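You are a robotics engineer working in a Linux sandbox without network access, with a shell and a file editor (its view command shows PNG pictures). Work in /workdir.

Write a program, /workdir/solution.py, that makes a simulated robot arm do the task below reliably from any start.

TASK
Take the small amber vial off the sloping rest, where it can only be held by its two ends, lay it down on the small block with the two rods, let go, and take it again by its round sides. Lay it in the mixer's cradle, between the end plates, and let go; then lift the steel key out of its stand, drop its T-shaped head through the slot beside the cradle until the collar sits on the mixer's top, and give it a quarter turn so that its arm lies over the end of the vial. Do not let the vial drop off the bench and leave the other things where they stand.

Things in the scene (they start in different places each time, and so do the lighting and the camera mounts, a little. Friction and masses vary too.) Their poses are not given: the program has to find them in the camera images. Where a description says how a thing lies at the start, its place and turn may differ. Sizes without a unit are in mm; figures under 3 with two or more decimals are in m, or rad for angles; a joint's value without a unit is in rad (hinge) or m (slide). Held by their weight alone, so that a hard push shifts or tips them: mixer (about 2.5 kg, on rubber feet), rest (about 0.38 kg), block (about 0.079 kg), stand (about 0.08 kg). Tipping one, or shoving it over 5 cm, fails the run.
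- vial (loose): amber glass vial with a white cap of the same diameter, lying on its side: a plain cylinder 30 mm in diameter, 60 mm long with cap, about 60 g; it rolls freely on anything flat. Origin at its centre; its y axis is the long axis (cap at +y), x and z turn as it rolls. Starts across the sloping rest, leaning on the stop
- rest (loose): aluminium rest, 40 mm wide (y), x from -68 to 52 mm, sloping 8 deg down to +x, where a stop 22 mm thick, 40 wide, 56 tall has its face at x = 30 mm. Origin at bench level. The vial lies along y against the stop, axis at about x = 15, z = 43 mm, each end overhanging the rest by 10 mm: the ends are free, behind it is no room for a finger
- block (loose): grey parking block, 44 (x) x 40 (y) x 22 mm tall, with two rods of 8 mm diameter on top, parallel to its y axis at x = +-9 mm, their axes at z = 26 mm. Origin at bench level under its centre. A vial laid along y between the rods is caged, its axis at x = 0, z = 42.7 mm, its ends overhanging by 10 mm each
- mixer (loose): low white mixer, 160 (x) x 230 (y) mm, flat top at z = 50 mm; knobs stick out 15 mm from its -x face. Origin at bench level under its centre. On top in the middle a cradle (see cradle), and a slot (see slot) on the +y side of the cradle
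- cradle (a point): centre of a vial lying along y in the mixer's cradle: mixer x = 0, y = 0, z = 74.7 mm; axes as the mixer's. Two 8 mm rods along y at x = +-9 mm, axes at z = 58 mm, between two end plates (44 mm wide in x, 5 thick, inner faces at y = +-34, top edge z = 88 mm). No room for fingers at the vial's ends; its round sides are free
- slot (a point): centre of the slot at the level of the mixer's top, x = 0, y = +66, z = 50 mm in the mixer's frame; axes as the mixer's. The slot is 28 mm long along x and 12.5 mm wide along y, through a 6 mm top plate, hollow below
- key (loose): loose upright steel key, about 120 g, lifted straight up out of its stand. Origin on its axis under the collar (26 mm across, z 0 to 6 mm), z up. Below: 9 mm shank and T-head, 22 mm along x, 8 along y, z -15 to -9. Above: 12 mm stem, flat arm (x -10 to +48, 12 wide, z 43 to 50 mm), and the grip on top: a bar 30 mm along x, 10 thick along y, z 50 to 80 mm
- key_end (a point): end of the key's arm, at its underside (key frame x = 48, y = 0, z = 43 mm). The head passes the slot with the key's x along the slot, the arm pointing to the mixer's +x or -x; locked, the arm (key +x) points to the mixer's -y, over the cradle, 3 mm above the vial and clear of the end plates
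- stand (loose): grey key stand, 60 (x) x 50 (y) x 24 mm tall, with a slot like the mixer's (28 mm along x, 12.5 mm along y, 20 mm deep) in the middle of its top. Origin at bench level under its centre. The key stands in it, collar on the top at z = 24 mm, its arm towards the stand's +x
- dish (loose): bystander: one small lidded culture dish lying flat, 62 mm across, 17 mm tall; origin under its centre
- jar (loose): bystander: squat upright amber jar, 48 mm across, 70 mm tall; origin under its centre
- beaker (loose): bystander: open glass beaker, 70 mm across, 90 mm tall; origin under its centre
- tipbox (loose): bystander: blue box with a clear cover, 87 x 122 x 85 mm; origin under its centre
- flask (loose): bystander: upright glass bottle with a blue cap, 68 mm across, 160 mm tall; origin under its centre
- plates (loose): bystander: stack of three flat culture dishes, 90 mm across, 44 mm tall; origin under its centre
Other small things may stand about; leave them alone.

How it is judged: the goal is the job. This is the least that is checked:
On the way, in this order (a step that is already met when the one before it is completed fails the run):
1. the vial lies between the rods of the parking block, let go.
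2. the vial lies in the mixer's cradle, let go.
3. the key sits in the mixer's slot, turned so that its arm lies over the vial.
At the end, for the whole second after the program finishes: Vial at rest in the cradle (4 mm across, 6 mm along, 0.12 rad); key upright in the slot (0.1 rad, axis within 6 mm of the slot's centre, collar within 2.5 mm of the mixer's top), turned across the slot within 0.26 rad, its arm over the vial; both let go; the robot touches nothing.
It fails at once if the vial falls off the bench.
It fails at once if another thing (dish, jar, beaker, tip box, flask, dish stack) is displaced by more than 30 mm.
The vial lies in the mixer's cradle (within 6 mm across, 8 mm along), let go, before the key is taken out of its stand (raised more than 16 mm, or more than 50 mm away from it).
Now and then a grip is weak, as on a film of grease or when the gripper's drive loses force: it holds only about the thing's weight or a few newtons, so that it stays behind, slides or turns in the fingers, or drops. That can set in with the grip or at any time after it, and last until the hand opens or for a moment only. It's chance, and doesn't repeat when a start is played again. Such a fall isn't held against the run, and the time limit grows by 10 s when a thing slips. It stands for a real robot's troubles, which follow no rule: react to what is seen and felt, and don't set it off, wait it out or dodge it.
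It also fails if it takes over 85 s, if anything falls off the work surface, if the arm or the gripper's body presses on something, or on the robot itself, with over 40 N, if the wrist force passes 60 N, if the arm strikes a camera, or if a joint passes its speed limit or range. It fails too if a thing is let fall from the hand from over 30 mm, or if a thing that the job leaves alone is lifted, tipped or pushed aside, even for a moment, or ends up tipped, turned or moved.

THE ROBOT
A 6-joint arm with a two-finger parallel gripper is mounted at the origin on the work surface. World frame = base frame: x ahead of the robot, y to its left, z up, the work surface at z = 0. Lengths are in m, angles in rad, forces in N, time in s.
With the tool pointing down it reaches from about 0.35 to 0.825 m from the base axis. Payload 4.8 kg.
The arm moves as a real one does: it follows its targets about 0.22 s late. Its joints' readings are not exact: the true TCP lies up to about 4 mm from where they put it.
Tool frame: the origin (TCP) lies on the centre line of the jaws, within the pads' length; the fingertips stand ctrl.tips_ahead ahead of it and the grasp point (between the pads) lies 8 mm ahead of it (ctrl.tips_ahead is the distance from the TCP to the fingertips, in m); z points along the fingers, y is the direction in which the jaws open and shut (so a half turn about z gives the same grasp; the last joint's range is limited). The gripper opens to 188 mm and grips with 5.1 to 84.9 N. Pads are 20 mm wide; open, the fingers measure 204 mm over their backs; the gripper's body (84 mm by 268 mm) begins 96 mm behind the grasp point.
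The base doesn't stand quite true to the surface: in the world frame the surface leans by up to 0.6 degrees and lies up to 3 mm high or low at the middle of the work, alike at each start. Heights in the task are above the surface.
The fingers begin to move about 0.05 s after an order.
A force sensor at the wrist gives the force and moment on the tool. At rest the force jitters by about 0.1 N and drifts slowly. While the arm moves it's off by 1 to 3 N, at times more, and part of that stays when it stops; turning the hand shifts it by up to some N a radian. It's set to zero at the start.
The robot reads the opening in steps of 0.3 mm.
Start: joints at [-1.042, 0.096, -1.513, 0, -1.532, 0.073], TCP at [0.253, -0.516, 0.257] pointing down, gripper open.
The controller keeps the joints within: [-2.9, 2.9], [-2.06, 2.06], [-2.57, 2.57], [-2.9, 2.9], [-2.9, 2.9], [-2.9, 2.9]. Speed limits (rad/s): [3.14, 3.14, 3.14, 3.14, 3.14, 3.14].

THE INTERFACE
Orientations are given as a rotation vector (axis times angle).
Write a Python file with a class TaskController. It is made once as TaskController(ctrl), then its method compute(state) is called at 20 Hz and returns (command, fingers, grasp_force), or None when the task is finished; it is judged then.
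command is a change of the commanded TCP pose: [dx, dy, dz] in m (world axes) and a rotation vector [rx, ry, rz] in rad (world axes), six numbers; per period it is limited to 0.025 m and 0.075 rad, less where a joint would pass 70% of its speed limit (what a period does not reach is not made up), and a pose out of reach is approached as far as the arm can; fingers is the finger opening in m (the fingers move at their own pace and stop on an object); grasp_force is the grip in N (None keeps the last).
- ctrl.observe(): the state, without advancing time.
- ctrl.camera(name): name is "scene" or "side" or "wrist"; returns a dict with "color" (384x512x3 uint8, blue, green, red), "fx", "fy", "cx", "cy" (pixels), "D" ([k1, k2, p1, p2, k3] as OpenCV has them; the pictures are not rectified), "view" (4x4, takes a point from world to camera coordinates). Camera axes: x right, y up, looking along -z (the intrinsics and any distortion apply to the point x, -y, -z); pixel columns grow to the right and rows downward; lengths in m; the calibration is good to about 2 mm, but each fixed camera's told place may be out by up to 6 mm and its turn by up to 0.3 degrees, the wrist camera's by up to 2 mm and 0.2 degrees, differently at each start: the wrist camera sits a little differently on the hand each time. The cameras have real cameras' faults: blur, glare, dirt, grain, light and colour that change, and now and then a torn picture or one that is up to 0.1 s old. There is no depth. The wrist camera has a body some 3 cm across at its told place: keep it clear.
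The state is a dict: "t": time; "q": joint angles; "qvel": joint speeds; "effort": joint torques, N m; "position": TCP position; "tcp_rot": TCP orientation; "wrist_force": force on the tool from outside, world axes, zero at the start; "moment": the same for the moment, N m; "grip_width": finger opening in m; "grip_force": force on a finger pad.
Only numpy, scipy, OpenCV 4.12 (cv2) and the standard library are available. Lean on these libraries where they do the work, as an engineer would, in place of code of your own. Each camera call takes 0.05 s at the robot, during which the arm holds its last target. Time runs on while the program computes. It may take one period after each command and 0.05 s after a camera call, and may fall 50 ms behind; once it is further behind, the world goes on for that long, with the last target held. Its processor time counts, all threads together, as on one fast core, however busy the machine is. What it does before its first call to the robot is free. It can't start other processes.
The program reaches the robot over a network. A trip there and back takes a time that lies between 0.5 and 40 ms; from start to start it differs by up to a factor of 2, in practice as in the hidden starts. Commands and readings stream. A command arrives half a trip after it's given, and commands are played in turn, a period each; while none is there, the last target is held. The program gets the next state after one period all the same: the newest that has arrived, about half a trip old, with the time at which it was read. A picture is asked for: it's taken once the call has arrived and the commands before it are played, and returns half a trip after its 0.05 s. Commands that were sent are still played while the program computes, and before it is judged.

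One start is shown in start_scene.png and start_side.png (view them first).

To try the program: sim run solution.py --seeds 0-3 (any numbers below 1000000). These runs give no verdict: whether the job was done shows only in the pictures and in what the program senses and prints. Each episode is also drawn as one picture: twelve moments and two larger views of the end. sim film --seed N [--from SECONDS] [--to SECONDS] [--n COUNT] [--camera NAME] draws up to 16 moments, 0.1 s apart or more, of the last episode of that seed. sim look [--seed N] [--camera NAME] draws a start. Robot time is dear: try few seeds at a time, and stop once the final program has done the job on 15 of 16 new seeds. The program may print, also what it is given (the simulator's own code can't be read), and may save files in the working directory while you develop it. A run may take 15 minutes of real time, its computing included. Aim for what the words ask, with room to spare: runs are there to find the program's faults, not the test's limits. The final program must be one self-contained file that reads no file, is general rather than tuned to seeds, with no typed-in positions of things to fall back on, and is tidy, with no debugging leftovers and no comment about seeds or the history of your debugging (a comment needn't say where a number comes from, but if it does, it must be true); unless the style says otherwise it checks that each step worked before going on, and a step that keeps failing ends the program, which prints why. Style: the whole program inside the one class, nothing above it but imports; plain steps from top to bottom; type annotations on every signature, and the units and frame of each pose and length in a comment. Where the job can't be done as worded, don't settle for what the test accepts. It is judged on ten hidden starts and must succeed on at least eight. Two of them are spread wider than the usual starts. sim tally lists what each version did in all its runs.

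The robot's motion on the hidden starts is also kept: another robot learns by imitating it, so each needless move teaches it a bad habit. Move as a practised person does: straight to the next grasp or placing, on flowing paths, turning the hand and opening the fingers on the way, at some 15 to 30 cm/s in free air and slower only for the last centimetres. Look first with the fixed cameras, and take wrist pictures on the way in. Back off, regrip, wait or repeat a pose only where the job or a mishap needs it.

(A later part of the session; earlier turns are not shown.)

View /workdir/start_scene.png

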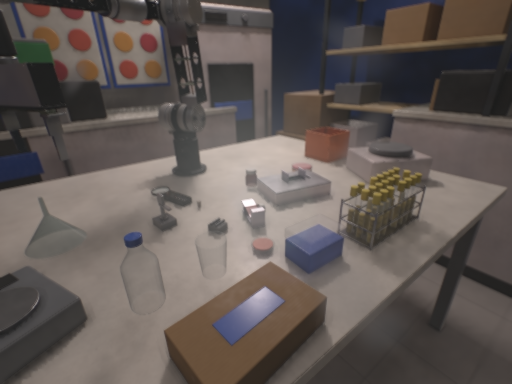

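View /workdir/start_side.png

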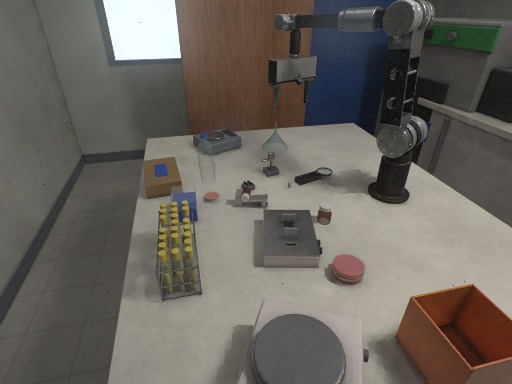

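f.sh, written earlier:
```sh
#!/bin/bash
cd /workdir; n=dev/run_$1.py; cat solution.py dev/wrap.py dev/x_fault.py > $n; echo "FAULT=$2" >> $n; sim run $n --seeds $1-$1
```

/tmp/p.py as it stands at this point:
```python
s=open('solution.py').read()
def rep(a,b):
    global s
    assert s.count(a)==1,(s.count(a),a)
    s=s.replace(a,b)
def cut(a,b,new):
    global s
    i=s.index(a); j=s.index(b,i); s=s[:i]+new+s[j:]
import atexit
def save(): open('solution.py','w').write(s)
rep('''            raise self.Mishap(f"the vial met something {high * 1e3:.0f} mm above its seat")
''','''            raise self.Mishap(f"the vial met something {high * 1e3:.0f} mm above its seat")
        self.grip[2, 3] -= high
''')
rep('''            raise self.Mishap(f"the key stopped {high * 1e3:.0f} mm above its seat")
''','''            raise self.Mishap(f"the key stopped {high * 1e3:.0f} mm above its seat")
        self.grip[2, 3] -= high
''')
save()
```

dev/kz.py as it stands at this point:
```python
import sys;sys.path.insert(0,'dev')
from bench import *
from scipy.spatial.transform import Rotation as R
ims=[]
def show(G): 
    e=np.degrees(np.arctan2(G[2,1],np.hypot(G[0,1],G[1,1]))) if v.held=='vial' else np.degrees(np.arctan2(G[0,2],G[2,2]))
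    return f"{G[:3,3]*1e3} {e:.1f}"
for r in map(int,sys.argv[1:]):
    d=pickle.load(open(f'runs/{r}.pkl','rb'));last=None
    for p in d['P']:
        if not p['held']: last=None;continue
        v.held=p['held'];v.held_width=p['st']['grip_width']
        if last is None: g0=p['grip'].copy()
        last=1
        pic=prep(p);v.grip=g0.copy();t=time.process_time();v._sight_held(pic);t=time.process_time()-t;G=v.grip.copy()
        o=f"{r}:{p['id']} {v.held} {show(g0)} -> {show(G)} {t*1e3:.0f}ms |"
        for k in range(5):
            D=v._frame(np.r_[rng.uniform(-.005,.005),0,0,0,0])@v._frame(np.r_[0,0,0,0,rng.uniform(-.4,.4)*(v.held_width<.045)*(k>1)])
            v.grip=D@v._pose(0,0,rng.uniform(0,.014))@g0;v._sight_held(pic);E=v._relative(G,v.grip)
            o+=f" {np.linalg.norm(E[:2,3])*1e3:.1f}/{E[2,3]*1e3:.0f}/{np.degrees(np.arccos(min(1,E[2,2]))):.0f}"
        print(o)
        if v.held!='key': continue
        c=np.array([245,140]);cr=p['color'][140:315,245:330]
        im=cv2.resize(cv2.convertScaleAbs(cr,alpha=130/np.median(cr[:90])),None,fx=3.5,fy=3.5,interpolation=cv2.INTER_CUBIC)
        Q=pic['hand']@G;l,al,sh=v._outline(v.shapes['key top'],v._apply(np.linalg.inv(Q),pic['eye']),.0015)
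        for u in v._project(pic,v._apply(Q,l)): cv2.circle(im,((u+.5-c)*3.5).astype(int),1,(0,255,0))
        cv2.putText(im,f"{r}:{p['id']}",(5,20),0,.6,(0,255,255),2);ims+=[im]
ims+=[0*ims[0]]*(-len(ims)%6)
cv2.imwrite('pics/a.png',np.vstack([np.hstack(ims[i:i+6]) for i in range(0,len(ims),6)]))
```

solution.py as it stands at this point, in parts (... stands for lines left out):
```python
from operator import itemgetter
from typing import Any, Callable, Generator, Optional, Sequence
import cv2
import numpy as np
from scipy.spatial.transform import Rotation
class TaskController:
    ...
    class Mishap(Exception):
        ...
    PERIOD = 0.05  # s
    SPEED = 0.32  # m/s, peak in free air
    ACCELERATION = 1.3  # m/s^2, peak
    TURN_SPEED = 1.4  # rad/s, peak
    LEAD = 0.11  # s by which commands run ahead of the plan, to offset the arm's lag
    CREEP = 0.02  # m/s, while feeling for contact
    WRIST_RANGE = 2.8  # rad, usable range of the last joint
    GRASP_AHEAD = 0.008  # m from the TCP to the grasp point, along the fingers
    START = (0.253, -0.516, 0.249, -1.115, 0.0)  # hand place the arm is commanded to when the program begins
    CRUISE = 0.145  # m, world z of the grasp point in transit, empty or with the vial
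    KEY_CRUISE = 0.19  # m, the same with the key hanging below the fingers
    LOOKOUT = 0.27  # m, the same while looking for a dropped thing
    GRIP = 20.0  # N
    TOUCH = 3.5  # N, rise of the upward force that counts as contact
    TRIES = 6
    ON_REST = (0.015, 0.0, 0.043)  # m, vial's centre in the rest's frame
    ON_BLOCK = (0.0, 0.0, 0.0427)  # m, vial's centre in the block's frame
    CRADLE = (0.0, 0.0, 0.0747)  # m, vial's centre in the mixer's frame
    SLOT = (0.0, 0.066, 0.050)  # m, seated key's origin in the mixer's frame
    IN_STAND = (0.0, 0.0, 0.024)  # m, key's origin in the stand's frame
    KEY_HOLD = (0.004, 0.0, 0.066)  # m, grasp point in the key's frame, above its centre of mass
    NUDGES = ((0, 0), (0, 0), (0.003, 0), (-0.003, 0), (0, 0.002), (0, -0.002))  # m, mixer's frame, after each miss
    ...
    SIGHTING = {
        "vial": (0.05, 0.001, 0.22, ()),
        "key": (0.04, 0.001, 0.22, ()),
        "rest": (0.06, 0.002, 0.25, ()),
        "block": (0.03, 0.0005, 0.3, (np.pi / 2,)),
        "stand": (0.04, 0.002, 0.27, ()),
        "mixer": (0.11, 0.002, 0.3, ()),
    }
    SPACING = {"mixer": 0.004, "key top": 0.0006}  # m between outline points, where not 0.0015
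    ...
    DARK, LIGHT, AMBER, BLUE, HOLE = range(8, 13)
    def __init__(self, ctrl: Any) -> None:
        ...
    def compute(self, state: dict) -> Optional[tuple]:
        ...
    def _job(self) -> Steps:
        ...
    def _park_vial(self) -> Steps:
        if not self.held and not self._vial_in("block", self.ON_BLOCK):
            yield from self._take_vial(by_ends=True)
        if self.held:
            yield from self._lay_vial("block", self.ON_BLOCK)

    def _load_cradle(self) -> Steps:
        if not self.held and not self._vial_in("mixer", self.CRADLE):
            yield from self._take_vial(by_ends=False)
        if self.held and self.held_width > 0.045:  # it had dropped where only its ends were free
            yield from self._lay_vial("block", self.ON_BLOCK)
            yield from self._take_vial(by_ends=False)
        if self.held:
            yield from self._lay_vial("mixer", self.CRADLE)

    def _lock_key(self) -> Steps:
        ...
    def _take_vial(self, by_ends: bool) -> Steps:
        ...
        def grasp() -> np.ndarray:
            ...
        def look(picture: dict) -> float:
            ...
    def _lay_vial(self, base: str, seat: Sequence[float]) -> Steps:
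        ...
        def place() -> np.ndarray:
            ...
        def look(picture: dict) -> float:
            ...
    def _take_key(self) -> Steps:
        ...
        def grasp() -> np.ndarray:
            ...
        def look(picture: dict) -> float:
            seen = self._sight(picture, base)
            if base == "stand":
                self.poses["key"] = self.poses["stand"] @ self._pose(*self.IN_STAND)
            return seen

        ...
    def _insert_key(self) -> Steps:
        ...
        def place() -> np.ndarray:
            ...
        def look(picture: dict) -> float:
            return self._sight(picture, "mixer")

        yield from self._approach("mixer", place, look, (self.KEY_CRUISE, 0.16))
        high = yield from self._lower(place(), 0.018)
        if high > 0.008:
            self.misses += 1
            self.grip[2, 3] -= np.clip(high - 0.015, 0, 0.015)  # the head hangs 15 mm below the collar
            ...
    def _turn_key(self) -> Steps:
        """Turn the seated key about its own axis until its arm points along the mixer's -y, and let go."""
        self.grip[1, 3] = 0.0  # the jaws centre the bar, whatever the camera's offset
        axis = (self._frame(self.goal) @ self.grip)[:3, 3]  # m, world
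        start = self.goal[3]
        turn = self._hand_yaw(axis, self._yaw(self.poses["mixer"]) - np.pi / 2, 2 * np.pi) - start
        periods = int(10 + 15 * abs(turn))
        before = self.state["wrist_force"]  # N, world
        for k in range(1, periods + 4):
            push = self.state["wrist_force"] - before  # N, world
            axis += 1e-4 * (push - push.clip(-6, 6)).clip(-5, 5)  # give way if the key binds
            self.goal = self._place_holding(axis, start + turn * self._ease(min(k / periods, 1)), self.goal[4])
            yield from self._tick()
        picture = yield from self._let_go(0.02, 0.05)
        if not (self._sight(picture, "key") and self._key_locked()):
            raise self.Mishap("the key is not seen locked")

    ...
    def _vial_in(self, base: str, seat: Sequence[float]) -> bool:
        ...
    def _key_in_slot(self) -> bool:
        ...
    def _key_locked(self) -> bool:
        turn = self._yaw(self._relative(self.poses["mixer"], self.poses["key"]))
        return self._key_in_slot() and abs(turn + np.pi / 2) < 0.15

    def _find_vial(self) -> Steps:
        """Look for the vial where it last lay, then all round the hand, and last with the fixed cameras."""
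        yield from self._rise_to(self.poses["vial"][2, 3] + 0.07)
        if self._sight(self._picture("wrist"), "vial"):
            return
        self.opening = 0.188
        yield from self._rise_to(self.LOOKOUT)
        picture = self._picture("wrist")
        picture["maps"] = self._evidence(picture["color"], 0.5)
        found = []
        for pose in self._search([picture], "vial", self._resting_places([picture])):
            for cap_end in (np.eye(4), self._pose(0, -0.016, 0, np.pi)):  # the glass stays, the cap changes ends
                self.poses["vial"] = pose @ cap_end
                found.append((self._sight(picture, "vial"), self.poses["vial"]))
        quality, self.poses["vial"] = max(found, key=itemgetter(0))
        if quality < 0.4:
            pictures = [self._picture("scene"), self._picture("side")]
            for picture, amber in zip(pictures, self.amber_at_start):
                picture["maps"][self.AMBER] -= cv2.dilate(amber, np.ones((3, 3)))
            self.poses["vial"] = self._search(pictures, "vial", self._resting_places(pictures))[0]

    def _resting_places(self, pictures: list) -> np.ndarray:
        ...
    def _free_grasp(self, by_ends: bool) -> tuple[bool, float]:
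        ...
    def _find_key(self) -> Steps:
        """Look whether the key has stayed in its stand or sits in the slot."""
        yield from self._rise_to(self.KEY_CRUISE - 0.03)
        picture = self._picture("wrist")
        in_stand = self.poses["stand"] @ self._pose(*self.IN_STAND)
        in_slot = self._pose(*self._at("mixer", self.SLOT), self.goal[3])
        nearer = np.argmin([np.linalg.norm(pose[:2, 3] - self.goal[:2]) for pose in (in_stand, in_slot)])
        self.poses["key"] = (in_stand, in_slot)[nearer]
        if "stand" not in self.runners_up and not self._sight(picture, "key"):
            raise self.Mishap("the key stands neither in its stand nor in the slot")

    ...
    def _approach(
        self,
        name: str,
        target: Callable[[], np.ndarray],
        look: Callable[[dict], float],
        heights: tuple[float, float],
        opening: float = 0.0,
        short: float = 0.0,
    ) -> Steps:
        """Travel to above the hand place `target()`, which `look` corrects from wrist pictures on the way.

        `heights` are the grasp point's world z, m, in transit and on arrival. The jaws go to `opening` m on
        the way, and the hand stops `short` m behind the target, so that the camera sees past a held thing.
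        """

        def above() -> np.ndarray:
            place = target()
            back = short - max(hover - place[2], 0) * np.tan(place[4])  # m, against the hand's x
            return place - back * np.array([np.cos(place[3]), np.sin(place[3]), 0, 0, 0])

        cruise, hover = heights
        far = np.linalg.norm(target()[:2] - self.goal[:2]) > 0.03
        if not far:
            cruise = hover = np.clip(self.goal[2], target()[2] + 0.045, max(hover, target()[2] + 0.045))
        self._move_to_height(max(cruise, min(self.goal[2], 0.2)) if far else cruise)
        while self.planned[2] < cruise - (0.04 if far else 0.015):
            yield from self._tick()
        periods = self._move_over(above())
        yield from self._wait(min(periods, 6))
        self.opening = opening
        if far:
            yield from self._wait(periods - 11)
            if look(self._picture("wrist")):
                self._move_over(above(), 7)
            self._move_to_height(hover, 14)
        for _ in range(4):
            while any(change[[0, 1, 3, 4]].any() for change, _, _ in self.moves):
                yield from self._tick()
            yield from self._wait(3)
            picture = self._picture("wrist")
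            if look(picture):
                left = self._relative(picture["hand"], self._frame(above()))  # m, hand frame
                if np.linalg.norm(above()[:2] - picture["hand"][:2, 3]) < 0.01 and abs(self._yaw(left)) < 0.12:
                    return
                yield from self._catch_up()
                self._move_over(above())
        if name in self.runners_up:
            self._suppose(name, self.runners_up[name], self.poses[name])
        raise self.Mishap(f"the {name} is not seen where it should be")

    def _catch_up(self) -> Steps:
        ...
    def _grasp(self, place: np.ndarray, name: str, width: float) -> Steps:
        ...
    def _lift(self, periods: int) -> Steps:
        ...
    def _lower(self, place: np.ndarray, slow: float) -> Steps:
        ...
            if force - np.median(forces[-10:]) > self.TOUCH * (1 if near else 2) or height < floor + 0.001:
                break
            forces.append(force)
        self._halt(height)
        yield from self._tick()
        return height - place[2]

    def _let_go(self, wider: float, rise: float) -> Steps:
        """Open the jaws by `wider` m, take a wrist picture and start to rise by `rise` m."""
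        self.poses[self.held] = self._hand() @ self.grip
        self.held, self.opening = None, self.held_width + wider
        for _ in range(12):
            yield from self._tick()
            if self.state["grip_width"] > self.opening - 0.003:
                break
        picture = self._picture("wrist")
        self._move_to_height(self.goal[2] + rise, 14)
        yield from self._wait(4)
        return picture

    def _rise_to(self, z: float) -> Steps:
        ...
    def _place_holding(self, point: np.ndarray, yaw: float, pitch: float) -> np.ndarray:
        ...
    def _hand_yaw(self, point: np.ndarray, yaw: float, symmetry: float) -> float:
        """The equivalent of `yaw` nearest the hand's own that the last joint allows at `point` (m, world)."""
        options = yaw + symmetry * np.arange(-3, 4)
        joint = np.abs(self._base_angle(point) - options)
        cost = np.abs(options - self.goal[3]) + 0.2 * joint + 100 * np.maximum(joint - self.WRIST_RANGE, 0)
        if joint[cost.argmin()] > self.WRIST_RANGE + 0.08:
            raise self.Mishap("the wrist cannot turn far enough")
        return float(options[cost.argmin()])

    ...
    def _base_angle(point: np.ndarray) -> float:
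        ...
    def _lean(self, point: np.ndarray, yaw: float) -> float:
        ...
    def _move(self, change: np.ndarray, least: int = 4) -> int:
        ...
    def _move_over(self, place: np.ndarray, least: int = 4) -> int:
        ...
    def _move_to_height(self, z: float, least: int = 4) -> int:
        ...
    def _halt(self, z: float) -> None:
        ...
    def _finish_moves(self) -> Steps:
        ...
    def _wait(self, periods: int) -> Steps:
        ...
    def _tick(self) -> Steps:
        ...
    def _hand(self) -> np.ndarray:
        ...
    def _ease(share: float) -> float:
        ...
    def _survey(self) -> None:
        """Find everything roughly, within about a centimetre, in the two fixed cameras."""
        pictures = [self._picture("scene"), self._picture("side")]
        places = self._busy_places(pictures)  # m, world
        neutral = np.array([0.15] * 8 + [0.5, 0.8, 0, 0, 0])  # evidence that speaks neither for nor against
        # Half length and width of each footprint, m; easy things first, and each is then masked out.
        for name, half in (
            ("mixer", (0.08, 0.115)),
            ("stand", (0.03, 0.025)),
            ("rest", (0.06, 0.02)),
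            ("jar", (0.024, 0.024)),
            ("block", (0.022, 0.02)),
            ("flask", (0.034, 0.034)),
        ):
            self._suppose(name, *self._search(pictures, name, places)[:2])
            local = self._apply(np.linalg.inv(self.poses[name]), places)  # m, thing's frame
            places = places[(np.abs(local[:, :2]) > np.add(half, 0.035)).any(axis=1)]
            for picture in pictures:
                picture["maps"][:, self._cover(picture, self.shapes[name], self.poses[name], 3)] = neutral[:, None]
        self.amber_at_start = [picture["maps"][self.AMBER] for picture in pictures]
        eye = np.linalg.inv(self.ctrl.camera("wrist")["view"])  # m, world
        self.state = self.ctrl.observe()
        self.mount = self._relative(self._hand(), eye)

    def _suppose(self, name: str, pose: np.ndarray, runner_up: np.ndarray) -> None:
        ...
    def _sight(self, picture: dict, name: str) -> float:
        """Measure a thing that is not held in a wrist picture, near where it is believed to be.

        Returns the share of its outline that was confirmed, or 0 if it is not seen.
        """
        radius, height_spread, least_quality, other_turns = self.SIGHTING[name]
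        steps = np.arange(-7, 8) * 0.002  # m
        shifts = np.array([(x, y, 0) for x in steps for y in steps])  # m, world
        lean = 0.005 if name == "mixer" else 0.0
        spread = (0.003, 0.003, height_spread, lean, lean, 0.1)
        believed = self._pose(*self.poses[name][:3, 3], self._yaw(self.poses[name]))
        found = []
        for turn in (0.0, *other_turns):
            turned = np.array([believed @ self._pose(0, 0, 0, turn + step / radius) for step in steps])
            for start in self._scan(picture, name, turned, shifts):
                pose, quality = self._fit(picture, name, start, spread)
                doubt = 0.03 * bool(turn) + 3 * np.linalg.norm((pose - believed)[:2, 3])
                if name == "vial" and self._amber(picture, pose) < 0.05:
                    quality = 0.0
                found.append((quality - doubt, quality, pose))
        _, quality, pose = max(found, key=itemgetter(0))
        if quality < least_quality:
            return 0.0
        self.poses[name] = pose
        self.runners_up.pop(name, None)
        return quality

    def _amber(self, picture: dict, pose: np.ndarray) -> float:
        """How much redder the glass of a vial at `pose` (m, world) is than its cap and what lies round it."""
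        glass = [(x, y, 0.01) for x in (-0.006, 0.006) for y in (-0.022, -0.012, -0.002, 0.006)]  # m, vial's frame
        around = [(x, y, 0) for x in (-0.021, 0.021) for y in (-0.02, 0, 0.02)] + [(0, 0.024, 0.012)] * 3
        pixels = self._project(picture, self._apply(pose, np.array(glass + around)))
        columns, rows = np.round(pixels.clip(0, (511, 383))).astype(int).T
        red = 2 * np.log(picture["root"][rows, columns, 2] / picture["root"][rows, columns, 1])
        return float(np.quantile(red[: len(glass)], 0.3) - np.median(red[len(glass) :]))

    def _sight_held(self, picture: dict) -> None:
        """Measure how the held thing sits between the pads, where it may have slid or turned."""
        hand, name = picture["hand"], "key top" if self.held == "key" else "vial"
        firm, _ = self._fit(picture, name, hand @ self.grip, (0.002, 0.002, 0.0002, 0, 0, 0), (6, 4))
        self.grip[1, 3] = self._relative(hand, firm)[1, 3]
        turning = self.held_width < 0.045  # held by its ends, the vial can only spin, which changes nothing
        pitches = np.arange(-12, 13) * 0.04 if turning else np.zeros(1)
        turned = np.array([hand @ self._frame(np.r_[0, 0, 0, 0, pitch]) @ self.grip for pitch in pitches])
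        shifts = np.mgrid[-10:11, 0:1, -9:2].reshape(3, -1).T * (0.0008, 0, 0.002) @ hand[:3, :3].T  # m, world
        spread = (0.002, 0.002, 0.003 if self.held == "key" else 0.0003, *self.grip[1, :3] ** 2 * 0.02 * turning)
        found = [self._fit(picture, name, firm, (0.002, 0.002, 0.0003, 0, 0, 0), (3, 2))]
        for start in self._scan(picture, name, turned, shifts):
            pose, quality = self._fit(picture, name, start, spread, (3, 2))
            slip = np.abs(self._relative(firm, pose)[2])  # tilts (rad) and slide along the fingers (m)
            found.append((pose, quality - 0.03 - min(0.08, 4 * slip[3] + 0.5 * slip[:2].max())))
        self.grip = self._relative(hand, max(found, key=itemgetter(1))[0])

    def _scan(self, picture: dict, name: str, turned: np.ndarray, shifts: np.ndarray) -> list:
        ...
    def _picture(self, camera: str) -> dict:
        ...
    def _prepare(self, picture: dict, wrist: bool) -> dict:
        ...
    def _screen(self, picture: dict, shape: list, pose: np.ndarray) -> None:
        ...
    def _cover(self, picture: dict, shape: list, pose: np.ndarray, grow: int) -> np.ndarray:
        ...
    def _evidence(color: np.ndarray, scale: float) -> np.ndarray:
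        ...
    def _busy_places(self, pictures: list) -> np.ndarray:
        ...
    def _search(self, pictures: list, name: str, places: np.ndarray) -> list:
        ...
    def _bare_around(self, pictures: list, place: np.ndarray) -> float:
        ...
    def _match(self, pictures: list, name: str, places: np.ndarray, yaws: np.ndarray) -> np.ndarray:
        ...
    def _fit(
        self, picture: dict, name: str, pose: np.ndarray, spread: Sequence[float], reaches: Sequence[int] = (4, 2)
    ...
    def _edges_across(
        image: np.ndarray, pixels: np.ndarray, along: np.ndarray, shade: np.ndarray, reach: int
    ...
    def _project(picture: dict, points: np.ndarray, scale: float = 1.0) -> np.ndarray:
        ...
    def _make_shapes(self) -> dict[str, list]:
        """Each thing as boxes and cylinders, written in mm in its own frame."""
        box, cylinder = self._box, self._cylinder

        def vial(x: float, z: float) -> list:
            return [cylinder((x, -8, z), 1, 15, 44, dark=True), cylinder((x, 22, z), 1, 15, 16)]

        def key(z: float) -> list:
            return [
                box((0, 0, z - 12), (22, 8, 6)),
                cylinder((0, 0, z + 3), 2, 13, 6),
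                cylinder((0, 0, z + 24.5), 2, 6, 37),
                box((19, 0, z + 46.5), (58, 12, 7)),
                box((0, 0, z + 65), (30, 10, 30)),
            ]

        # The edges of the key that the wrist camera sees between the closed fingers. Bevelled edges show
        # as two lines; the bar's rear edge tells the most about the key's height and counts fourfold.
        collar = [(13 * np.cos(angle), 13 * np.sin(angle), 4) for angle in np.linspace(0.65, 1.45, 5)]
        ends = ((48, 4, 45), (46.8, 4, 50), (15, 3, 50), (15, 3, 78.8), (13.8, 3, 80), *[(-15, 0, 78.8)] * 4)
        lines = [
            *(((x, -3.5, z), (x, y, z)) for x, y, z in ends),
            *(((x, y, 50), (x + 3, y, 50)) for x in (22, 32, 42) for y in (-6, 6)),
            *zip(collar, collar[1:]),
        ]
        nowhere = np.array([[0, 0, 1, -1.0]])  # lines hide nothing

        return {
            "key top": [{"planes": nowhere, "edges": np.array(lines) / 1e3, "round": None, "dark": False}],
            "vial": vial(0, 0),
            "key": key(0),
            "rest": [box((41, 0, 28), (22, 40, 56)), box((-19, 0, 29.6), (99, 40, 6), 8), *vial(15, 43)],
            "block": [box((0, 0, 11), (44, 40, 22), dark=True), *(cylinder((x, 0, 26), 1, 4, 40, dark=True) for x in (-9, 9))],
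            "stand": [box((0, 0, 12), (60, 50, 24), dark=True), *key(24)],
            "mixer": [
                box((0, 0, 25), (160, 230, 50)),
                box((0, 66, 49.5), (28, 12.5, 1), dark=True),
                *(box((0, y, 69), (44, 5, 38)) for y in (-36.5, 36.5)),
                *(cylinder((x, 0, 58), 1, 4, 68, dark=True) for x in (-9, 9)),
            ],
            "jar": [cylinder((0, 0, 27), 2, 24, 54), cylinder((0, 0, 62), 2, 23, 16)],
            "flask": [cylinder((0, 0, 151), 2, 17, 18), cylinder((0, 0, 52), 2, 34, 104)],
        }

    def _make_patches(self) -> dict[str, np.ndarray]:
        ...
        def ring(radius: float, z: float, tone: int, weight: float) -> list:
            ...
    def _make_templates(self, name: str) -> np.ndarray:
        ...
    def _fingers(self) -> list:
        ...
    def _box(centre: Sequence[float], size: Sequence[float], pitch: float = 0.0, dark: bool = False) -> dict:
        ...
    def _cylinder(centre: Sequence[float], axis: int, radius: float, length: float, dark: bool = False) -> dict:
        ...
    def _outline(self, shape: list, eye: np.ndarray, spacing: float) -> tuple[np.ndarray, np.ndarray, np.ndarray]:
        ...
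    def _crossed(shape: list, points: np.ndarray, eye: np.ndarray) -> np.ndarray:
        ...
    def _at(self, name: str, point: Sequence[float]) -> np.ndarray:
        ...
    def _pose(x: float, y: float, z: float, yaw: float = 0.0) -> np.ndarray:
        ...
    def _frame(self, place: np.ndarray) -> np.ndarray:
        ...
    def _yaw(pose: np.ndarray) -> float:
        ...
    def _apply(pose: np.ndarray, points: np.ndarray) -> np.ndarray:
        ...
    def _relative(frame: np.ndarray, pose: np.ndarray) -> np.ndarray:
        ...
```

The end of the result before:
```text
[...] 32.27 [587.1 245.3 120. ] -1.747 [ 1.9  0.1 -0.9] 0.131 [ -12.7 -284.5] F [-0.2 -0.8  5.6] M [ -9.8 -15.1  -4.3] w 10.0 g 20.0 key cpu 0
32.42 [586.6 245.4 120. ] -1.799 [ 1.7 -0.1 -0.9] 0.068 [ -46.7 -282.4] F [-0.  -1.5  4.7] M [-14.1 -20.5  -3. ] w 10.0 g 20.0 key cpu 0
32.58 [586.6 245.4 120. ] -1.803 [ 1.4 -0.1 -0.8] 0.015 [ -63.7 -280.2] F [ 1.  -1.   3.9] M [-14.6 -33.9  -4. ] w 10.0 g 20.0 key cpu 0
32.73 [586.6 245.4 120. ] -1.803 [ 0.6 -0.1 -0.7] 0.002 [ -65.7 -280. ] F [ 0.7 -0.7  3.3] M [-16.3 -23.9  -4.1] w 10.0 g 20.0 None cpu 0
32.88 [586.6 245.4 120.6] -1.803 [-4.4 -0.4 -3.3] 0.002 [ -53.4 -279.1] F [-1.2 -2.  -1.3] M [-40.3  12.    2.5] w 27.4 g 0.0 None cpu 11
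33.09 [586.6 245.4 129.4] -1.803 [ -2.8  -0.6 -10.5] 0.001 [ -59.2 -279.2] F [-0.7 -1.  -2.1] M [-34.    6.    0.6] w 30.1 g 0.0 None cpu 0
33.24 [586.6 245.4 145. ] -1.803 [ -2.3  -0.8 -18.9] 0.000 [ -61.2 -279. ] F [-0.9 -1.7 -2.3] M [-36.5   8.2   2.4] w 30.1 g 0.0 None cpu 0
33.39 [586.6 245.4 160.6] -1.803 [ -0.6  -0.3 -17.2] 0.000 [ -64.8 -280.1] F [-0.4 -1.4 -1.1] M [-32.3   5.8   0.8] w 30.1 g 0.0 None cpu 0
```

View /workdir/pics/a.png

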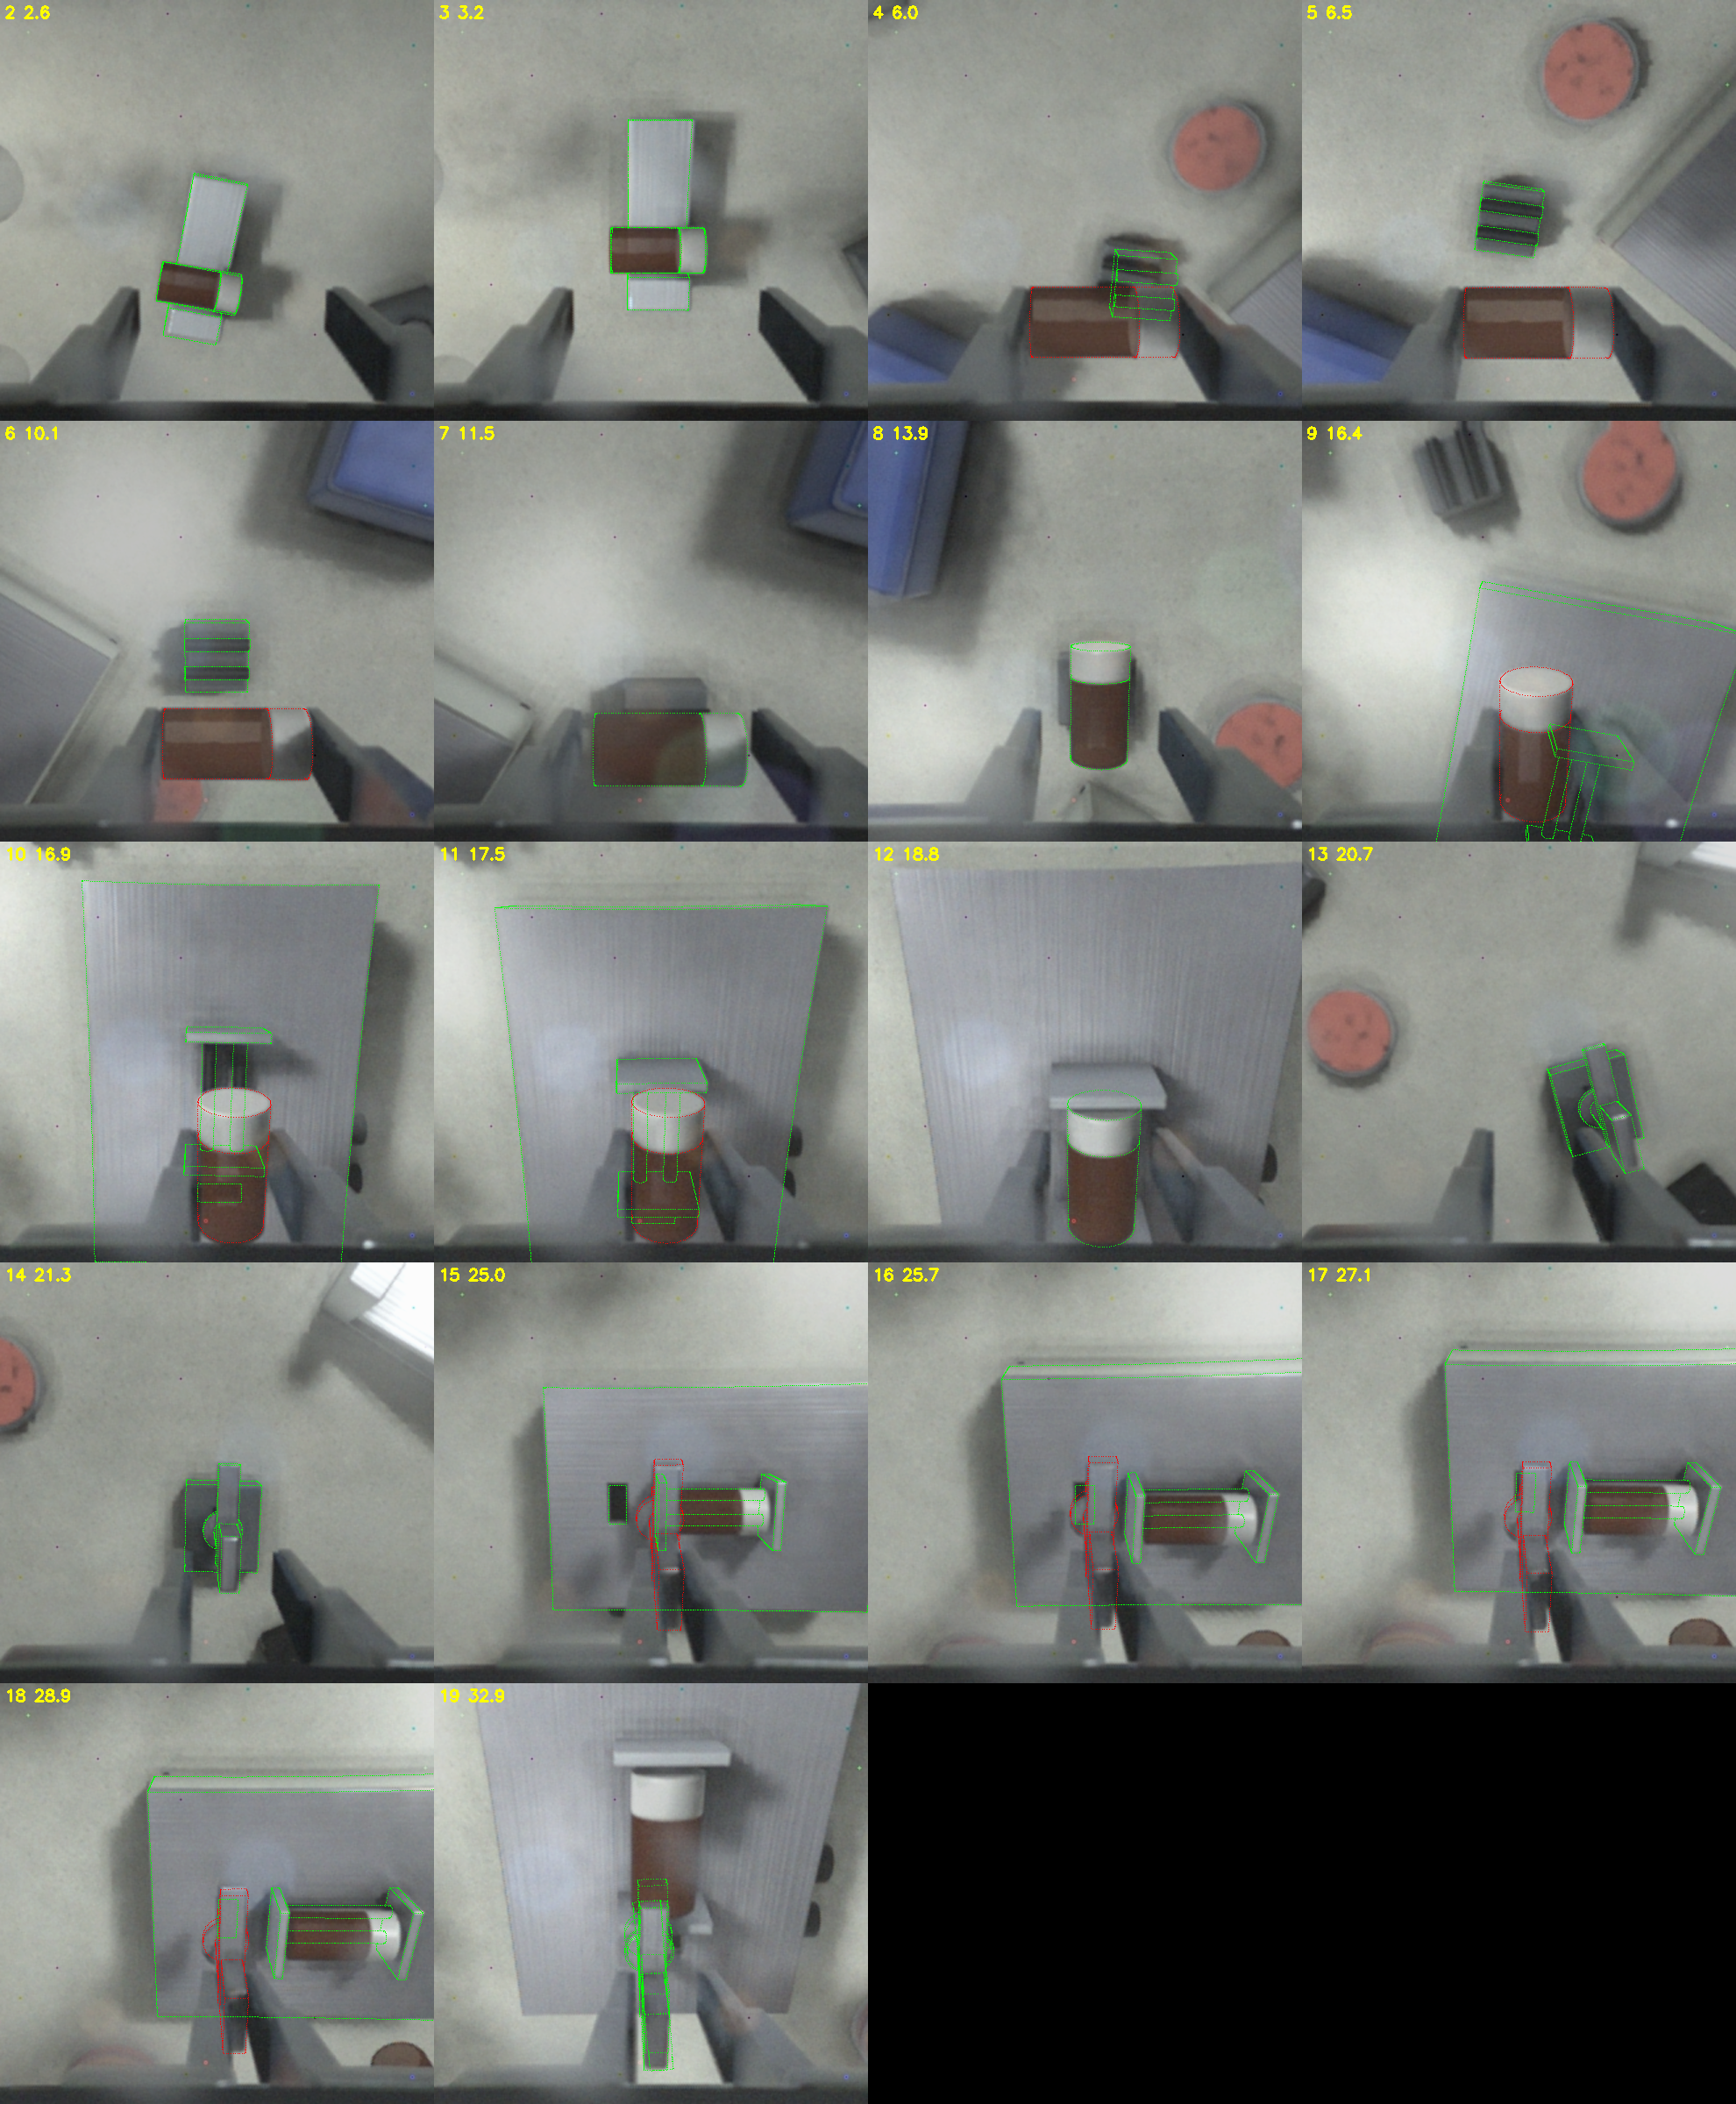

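```bash
cd /workdir && export OMP_NUM_THREADS=1 OPENBLAS_NUM_THREADS=1; cat /tmp/lib.py - > /tmp/p.py <<'E'
s=s.replace('        self.grip[2, 3] -= high\n','        self._felt_lower(high)\n')
rep('self.grip[2, 3] -= np.clip(high - 0.015, 0, 0.015)','self._felt_lower(np.clip(high - 0.015, 0, 0.015))')
rep('''    def _let_go(''','''    def _felt_lower(self, drop: float) -> None:
        """Note that contact has shown the held thing to hang `drop` m lower than it was seen."""
        hand = self._hand()
        origin = (hand @ self.grip)[:3, 3]  # m, world
        ray = origin - (hand @ self.mount)[:3, 3]  # m, world; a picture leaves the distance along it in doubt
        self.grip[:3, 3] -= drop * (ray / ray[2]) @ hand[:3, :3]

    def _let_go(''')
rep('''        axis = (self._frame(self.goal) @ self.grip)[:3, 3]  # m, world
''','''        axis = (self._frame(self.goal) @ self.grip)[:3, 3]  # m, world
        along = self.poses["mixer"][:3, 0]  # the slot's long way, where the shank has play
        centring = along * (along @ (self._at("mixer", self.SLOT) - axis))  # m, world
''')
rep('''            axis += 1e-4 * (push - push.clip(-6, 6)).clip(-5, 5)  # give way if the key binds
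            self.goal = self._place_holding(axis, start + turn * self._ease(min(k / periods, 1)), self.goal[4])
''','''            axis += 1e-4 * (push - push.clip(-5, 5)).clip(-5, 5)  # give way if the key binds
            share = self._ease(min(k / periods, 1))
            self.goal = self._place_holding(axis + share * centring, start + share * turn, self.goal[4])
''')
rep('''        if not (self._sight(picture, "key") and self._key_locked()):
''','''        if not (self._sight_key_on_mixer(picture) and self._key_locked()):
''')
rep('''        turn = self._yaw(self._relative(self.poses["mixer"], self.poses["key"]))
        return self._key_in_slot() and abs(turn + np.pi / 2) < 0.15
''','''        key = self._relative(self.poses["mixer"], self.poses["key"])  # m, mixer's frame
        return bool(self._key_in_slot() and abs(key[0, 3]) < 0.0045 and abs(self._yaw(key) + np.pi / 2) < 0.18)

    def _sight_key_on_mixer(self, picture: dict) -> float:
        """Measure the key and the mixer in one picture, so that the camera's own offset cancels."""
        seen = self._sight(picture, "key")
        self._screen(picture, self.shapes["key"], self.poses["key"])
        self._sight(picture, "mixer")
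        return seen
''')
rep('''            seen = self._sight(picture, base)
            if base == "stand":
                self.poses["key"] = self.poses["stand"] @ self._pose(*self.IN_STAND)
            return seen
''','''            if base == "key":
                return self._sight_key_on_mixer(picture)
            seen = self._sight(picture, "stand")
            self.poses["key"] = self.poses["stand"] @ self._pose(*self.IN_STAND)
            return seen
''')
rep('+ 0.2 * joint +','+ 0.8 * joint +')
rep('''"""The equivalent of `yaw` nearest the hand's own that the last joint allows at `point` (m, world)."""''','''"""The equivalent of `yaw` at `point` (m, world) that is near the hand's own and leaves the last joint room."""''')
cut('''        picture["maps"] = self._evidence(picture["color"], 0.5)''','''            pictures = [self''','''        if not self._hunt(picture, "vial"):
''')
rep('''        picture = self._picture("wrist")
        if not self._hunt(picture, "vial"):''','''        if not self._hunt(self._picture("wrist"), "vial"):''')
rep('''    def _amber(''','''    def _hunt(self, picture: dict, name: str) -> bool:
        """Search a whole wrist picture for a thing that is not where it was believed to be."""
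        believed = self.poses[name]
        picture["maps"] = self._evidence(picture["color"], 0.375)
        places = self._resting_places([picture]) if name == "vial" else self._busy_places([picture])  # m, world
        ends = [np.eye(4), self._pose(0, -0.016, 0, np.pi)] if name == "vial" else [np.eye(4)]  # cap at either end
        found = [(0.42, believed)]
        for pose in self._search([picture], name, places):
            for end in ends:
                self.poses[name] = pose @ end
                found.append((self._sight(picture, name), self.poses[name]))
        self.poses[name] = max(found, key=itemgetter(0))[1]
        return self.poses[name] is not believed

    def _amber(''')
rep('''        for _ in range(4):
            while any''','''        for attempt in range(4):
            while any''')
rep('''            if look(picture):
                left''','''            if look(picture) or (attempt == 1 and name != "key" and self._hunt(picture, name) and look(picture)):
                left''')
rep('''        self.runners_up.pop(name, None)
''','')
rep('''        for attempt in range(4):
            while any''','''        for attempt in range(4):
            while any''')
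rep('''                left = self._relative(picture["hand"]''','''                self.runners_up.pop(name, None)
                left = self._relative(picture["hand"]''')
# held key
rep('for angle in np.linspace(0.65, 1.45, 5)]','for angle in np.linspace(0.65, 2.45, 10)]')
rep('''            if self.held:
                self._sight_held(picture)
''','''            if self.held:
                self._screen(picture, self._fingers()[2:], picture["hand"] @ self._pose(0, 0.004, 0))
                self._sight_held(picture)
''')
rep('pitches = np.arange(-12, 13) * 0.04','pitches = np.arange(-11, 12) * 0.03')
rep('pose, quality = self._fit(picture, name, start, spread, (3, 2))','pose, quality = self._fit(picture, name, start, spread, (3, 2, 2))')
save()
E
python3 /tmp/p.py; sed -i 's/pic=prep(p);v.grip=g0.copy()/pic=prep(p);v._screen(pic,v._fingers()[2:],pic["hand"]@v._pose(0,.004,0));v.grip=g0.copy()/; s/rng.uniform(-.4,.4)/rng.uniform(-.2,.2)/; s/rng.uniform(0,.014)/rng.uniform(0,.008)/' dev/kz.py;  python3 dev/kz.py 10 11 12 13 14 16 17 18 19 21 20 | grep key
```

```text
10:13 key [ -4.3   0.  -64.5] 0.0 -> [ -4.6   0.3 -61.9] 1.4 32ms | 0.0/-0/0 0.1/-0/0 0.1/-0/0 1.2/2/1 0.7/1/1
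10:14 key [ -4.3   0.  -64.5] 0.0 -> [ -3.6   0.  -64.3] 0.0 35ms | 0.1/1/0 0.1/2/0 0.3/2/1 4.2/6/5 1.0/2/1
11:13 key [ -4.4   0.  -64.4] 0.0 -> [ -2.5   1.3 -59.9] 0.5 30ms | 0.5/-1/1 0.0/0/0 0.1/0/0 0.3/0/0 0.3/-0/0
11:14 key [ -4.4   0.  -64.4] 0.0 -> [ -1.5   0.4 -61. ] -0.6 35ms | 0.9/1/1 0.0/-0/0 3.1/-2/4 0.2/0/0 1.5/2/2
12:13 key [ -4.4   0.  -64.7] 0.1 -> [ -2.6   3.  -60.1] 0.8 38ms | 0.1/0/0 0.1/1/0 0.3/-0/0 0.1/0/0 0.3/1/0
12:14 key [ -4.4   0.  -64.7] 0.1 -> [ -2.7   3.1 -60.4] 0.8 37ms | 3.8/-2/2 0.1/1/0 0.1/-0/0 0.1/-0/0 0.1/-1/0
13:14 key [ -4.2   0.  -64.5] 0.0 -> [ -3.1   0.7 -63.5] -0.5 37ms | 0.1/-1/0 0.1/0/0 2.5/4/3 0.2/-1/1 0.6/-1/1
13:15 key [ -4.2   0.  -64.5] 0.0 -> [ -2.7   0.6 -65. ] -1.4 36ms | 0.5/2/1 0.2/1/0 0.3/2/1 0.2/0/0 0.1/1/0
14:16 key [ -4.3   0.  -64.3] 0.0 -> [-11.7   1.8 -62.4] 4.5 29ms | 0.1/1/0 0.9/0/1 0.4/0/0 2.9/-2/3 0.9/-1/1
14:17 key [ -4.3   0.  -64.3] 0.0 -> [ -8.4   1.7 -66.2] 0.4 31ms | 2.6/3/3 0.0/-0/0 0.2/3/1 3.0/4/4 2.8/4/4
14:18 key [ -4.3   0.  -64.3] 0.0 -> [ -7.5   1.3 -64.4] 0.9 34ms | 0.2/0/0 1.7/5/1 0.7/-6/2 1.2/-5/1 0.9/5/2
16:13 key [ -4.3   0.  -66.6] 0.0 -> [ -3.1   2.  -64.8] -0.7 34ms | 0.6/0/1 0.0/-0/0 0.2/-1/0 0.2/0/0 0.0/-0/0
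16:14 key [ -4.3   0.  -66.6] 0.0 -> [ -2.9   1.6 -65.6] -1.1 33ms | 1.0/1/1 0.9/1/1 0.4/1/1 3.7/5/5 0.7/-1/1
17:13 key [ -4.4   0.  -66.3] 0.0 -> [ -3.3   0.1 -66.3] 0.0 31ms | 0.7/0/0 0.7/1/1 0.9/1/1 1.1/-1/1 0.9/0/1
17:14 key [ -4.4   0.  -66.3] 0.0 -> [ -3.4   0.6 -66.2] 0.0 37ms | 0.6/1/1 0.1/0/0 0.2/-0/0 0.2/0/0 1.0/-1/1
18:13 key [ -4.3   0.  -66.3] 0.0 -> [ -4.    2.2 -67.2] 0.3 31ms | 0.6/4/0 1.7/2/2 2.7/3/3 0.3/-0/0 1.2/2/1
18:14 key [ -4.3   0.  -66.3] 0.0 -> [ -3.6   2.2 -66.4] 0.0 33ms | 1.2/6/0 1.1/6/0 0.2/-0/0 0.3/-1/0 0.3/-1/0
19:13 key [ -4.4   0.  -66.6] 0.1 -> [ -2.6   2.1 -65. ] -0.3 35ms | 0.8/1/1 0.8/1/1 1.2/1/1 1.6/-5/1 5.2/-9/6
19:14 key [ -4.4   0.  -66.6] 0.1 -> [ -3.5   3.2 -63.8] 0.7 29ms | 0.0/0/0 0.1/0/0 0.2/0/0 15.7/3/12 7.8/4/5
21:22 key [ -4.4   0.  -66.3] 0.0 -> [ -5.5   0.6 -66.2] 0.0 37ms | 2.3/4/3 0.0/0/0 0.6/-0/1 2.8/4/4 2.2/4/3
21:23 key [ -4.4   0.  -66.3] 0.0 -> [ -5.5   1.7 -66.2] 0.0 32ms | 0.2/2/1 1.2/2/2 1.6/3/2 3.3/3/4 0.4/1/1
20:15 key [ -4.   0. -66.] 0.0 -> [ 12.8   1.3 -71.3] -13.9 24ms | 0.3/1/0 0.3/0/0 4.8/1/5 0.4/-0/0 0.0/0/0
20:16 key [ -4.   0. -66.] 0.0 -> [  9.6   0.9 -78.5] -13.2 28ms | 0.1/-0/0 0.1/-0/0 0.1/0/0 6.0/13/1 16.7/9/9
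20:17 key [ -4.   0. -66.] 0.0 -> [ -0.6   1.2 -66. ] -0.0 27ms | 10.1/-10/13 0.7/3/0 9.4/-11/13 14.6/-12/16 8.5/-10/12
20:18 key [ -4.   0. -66.] 0.0 -> [ -1.1   0.9 -66.1] 0.0 29ms | 10.1/-8/12 9.7/-10/13 9.9/-9/13 9.8/-10/13 10.0/-8/12
```

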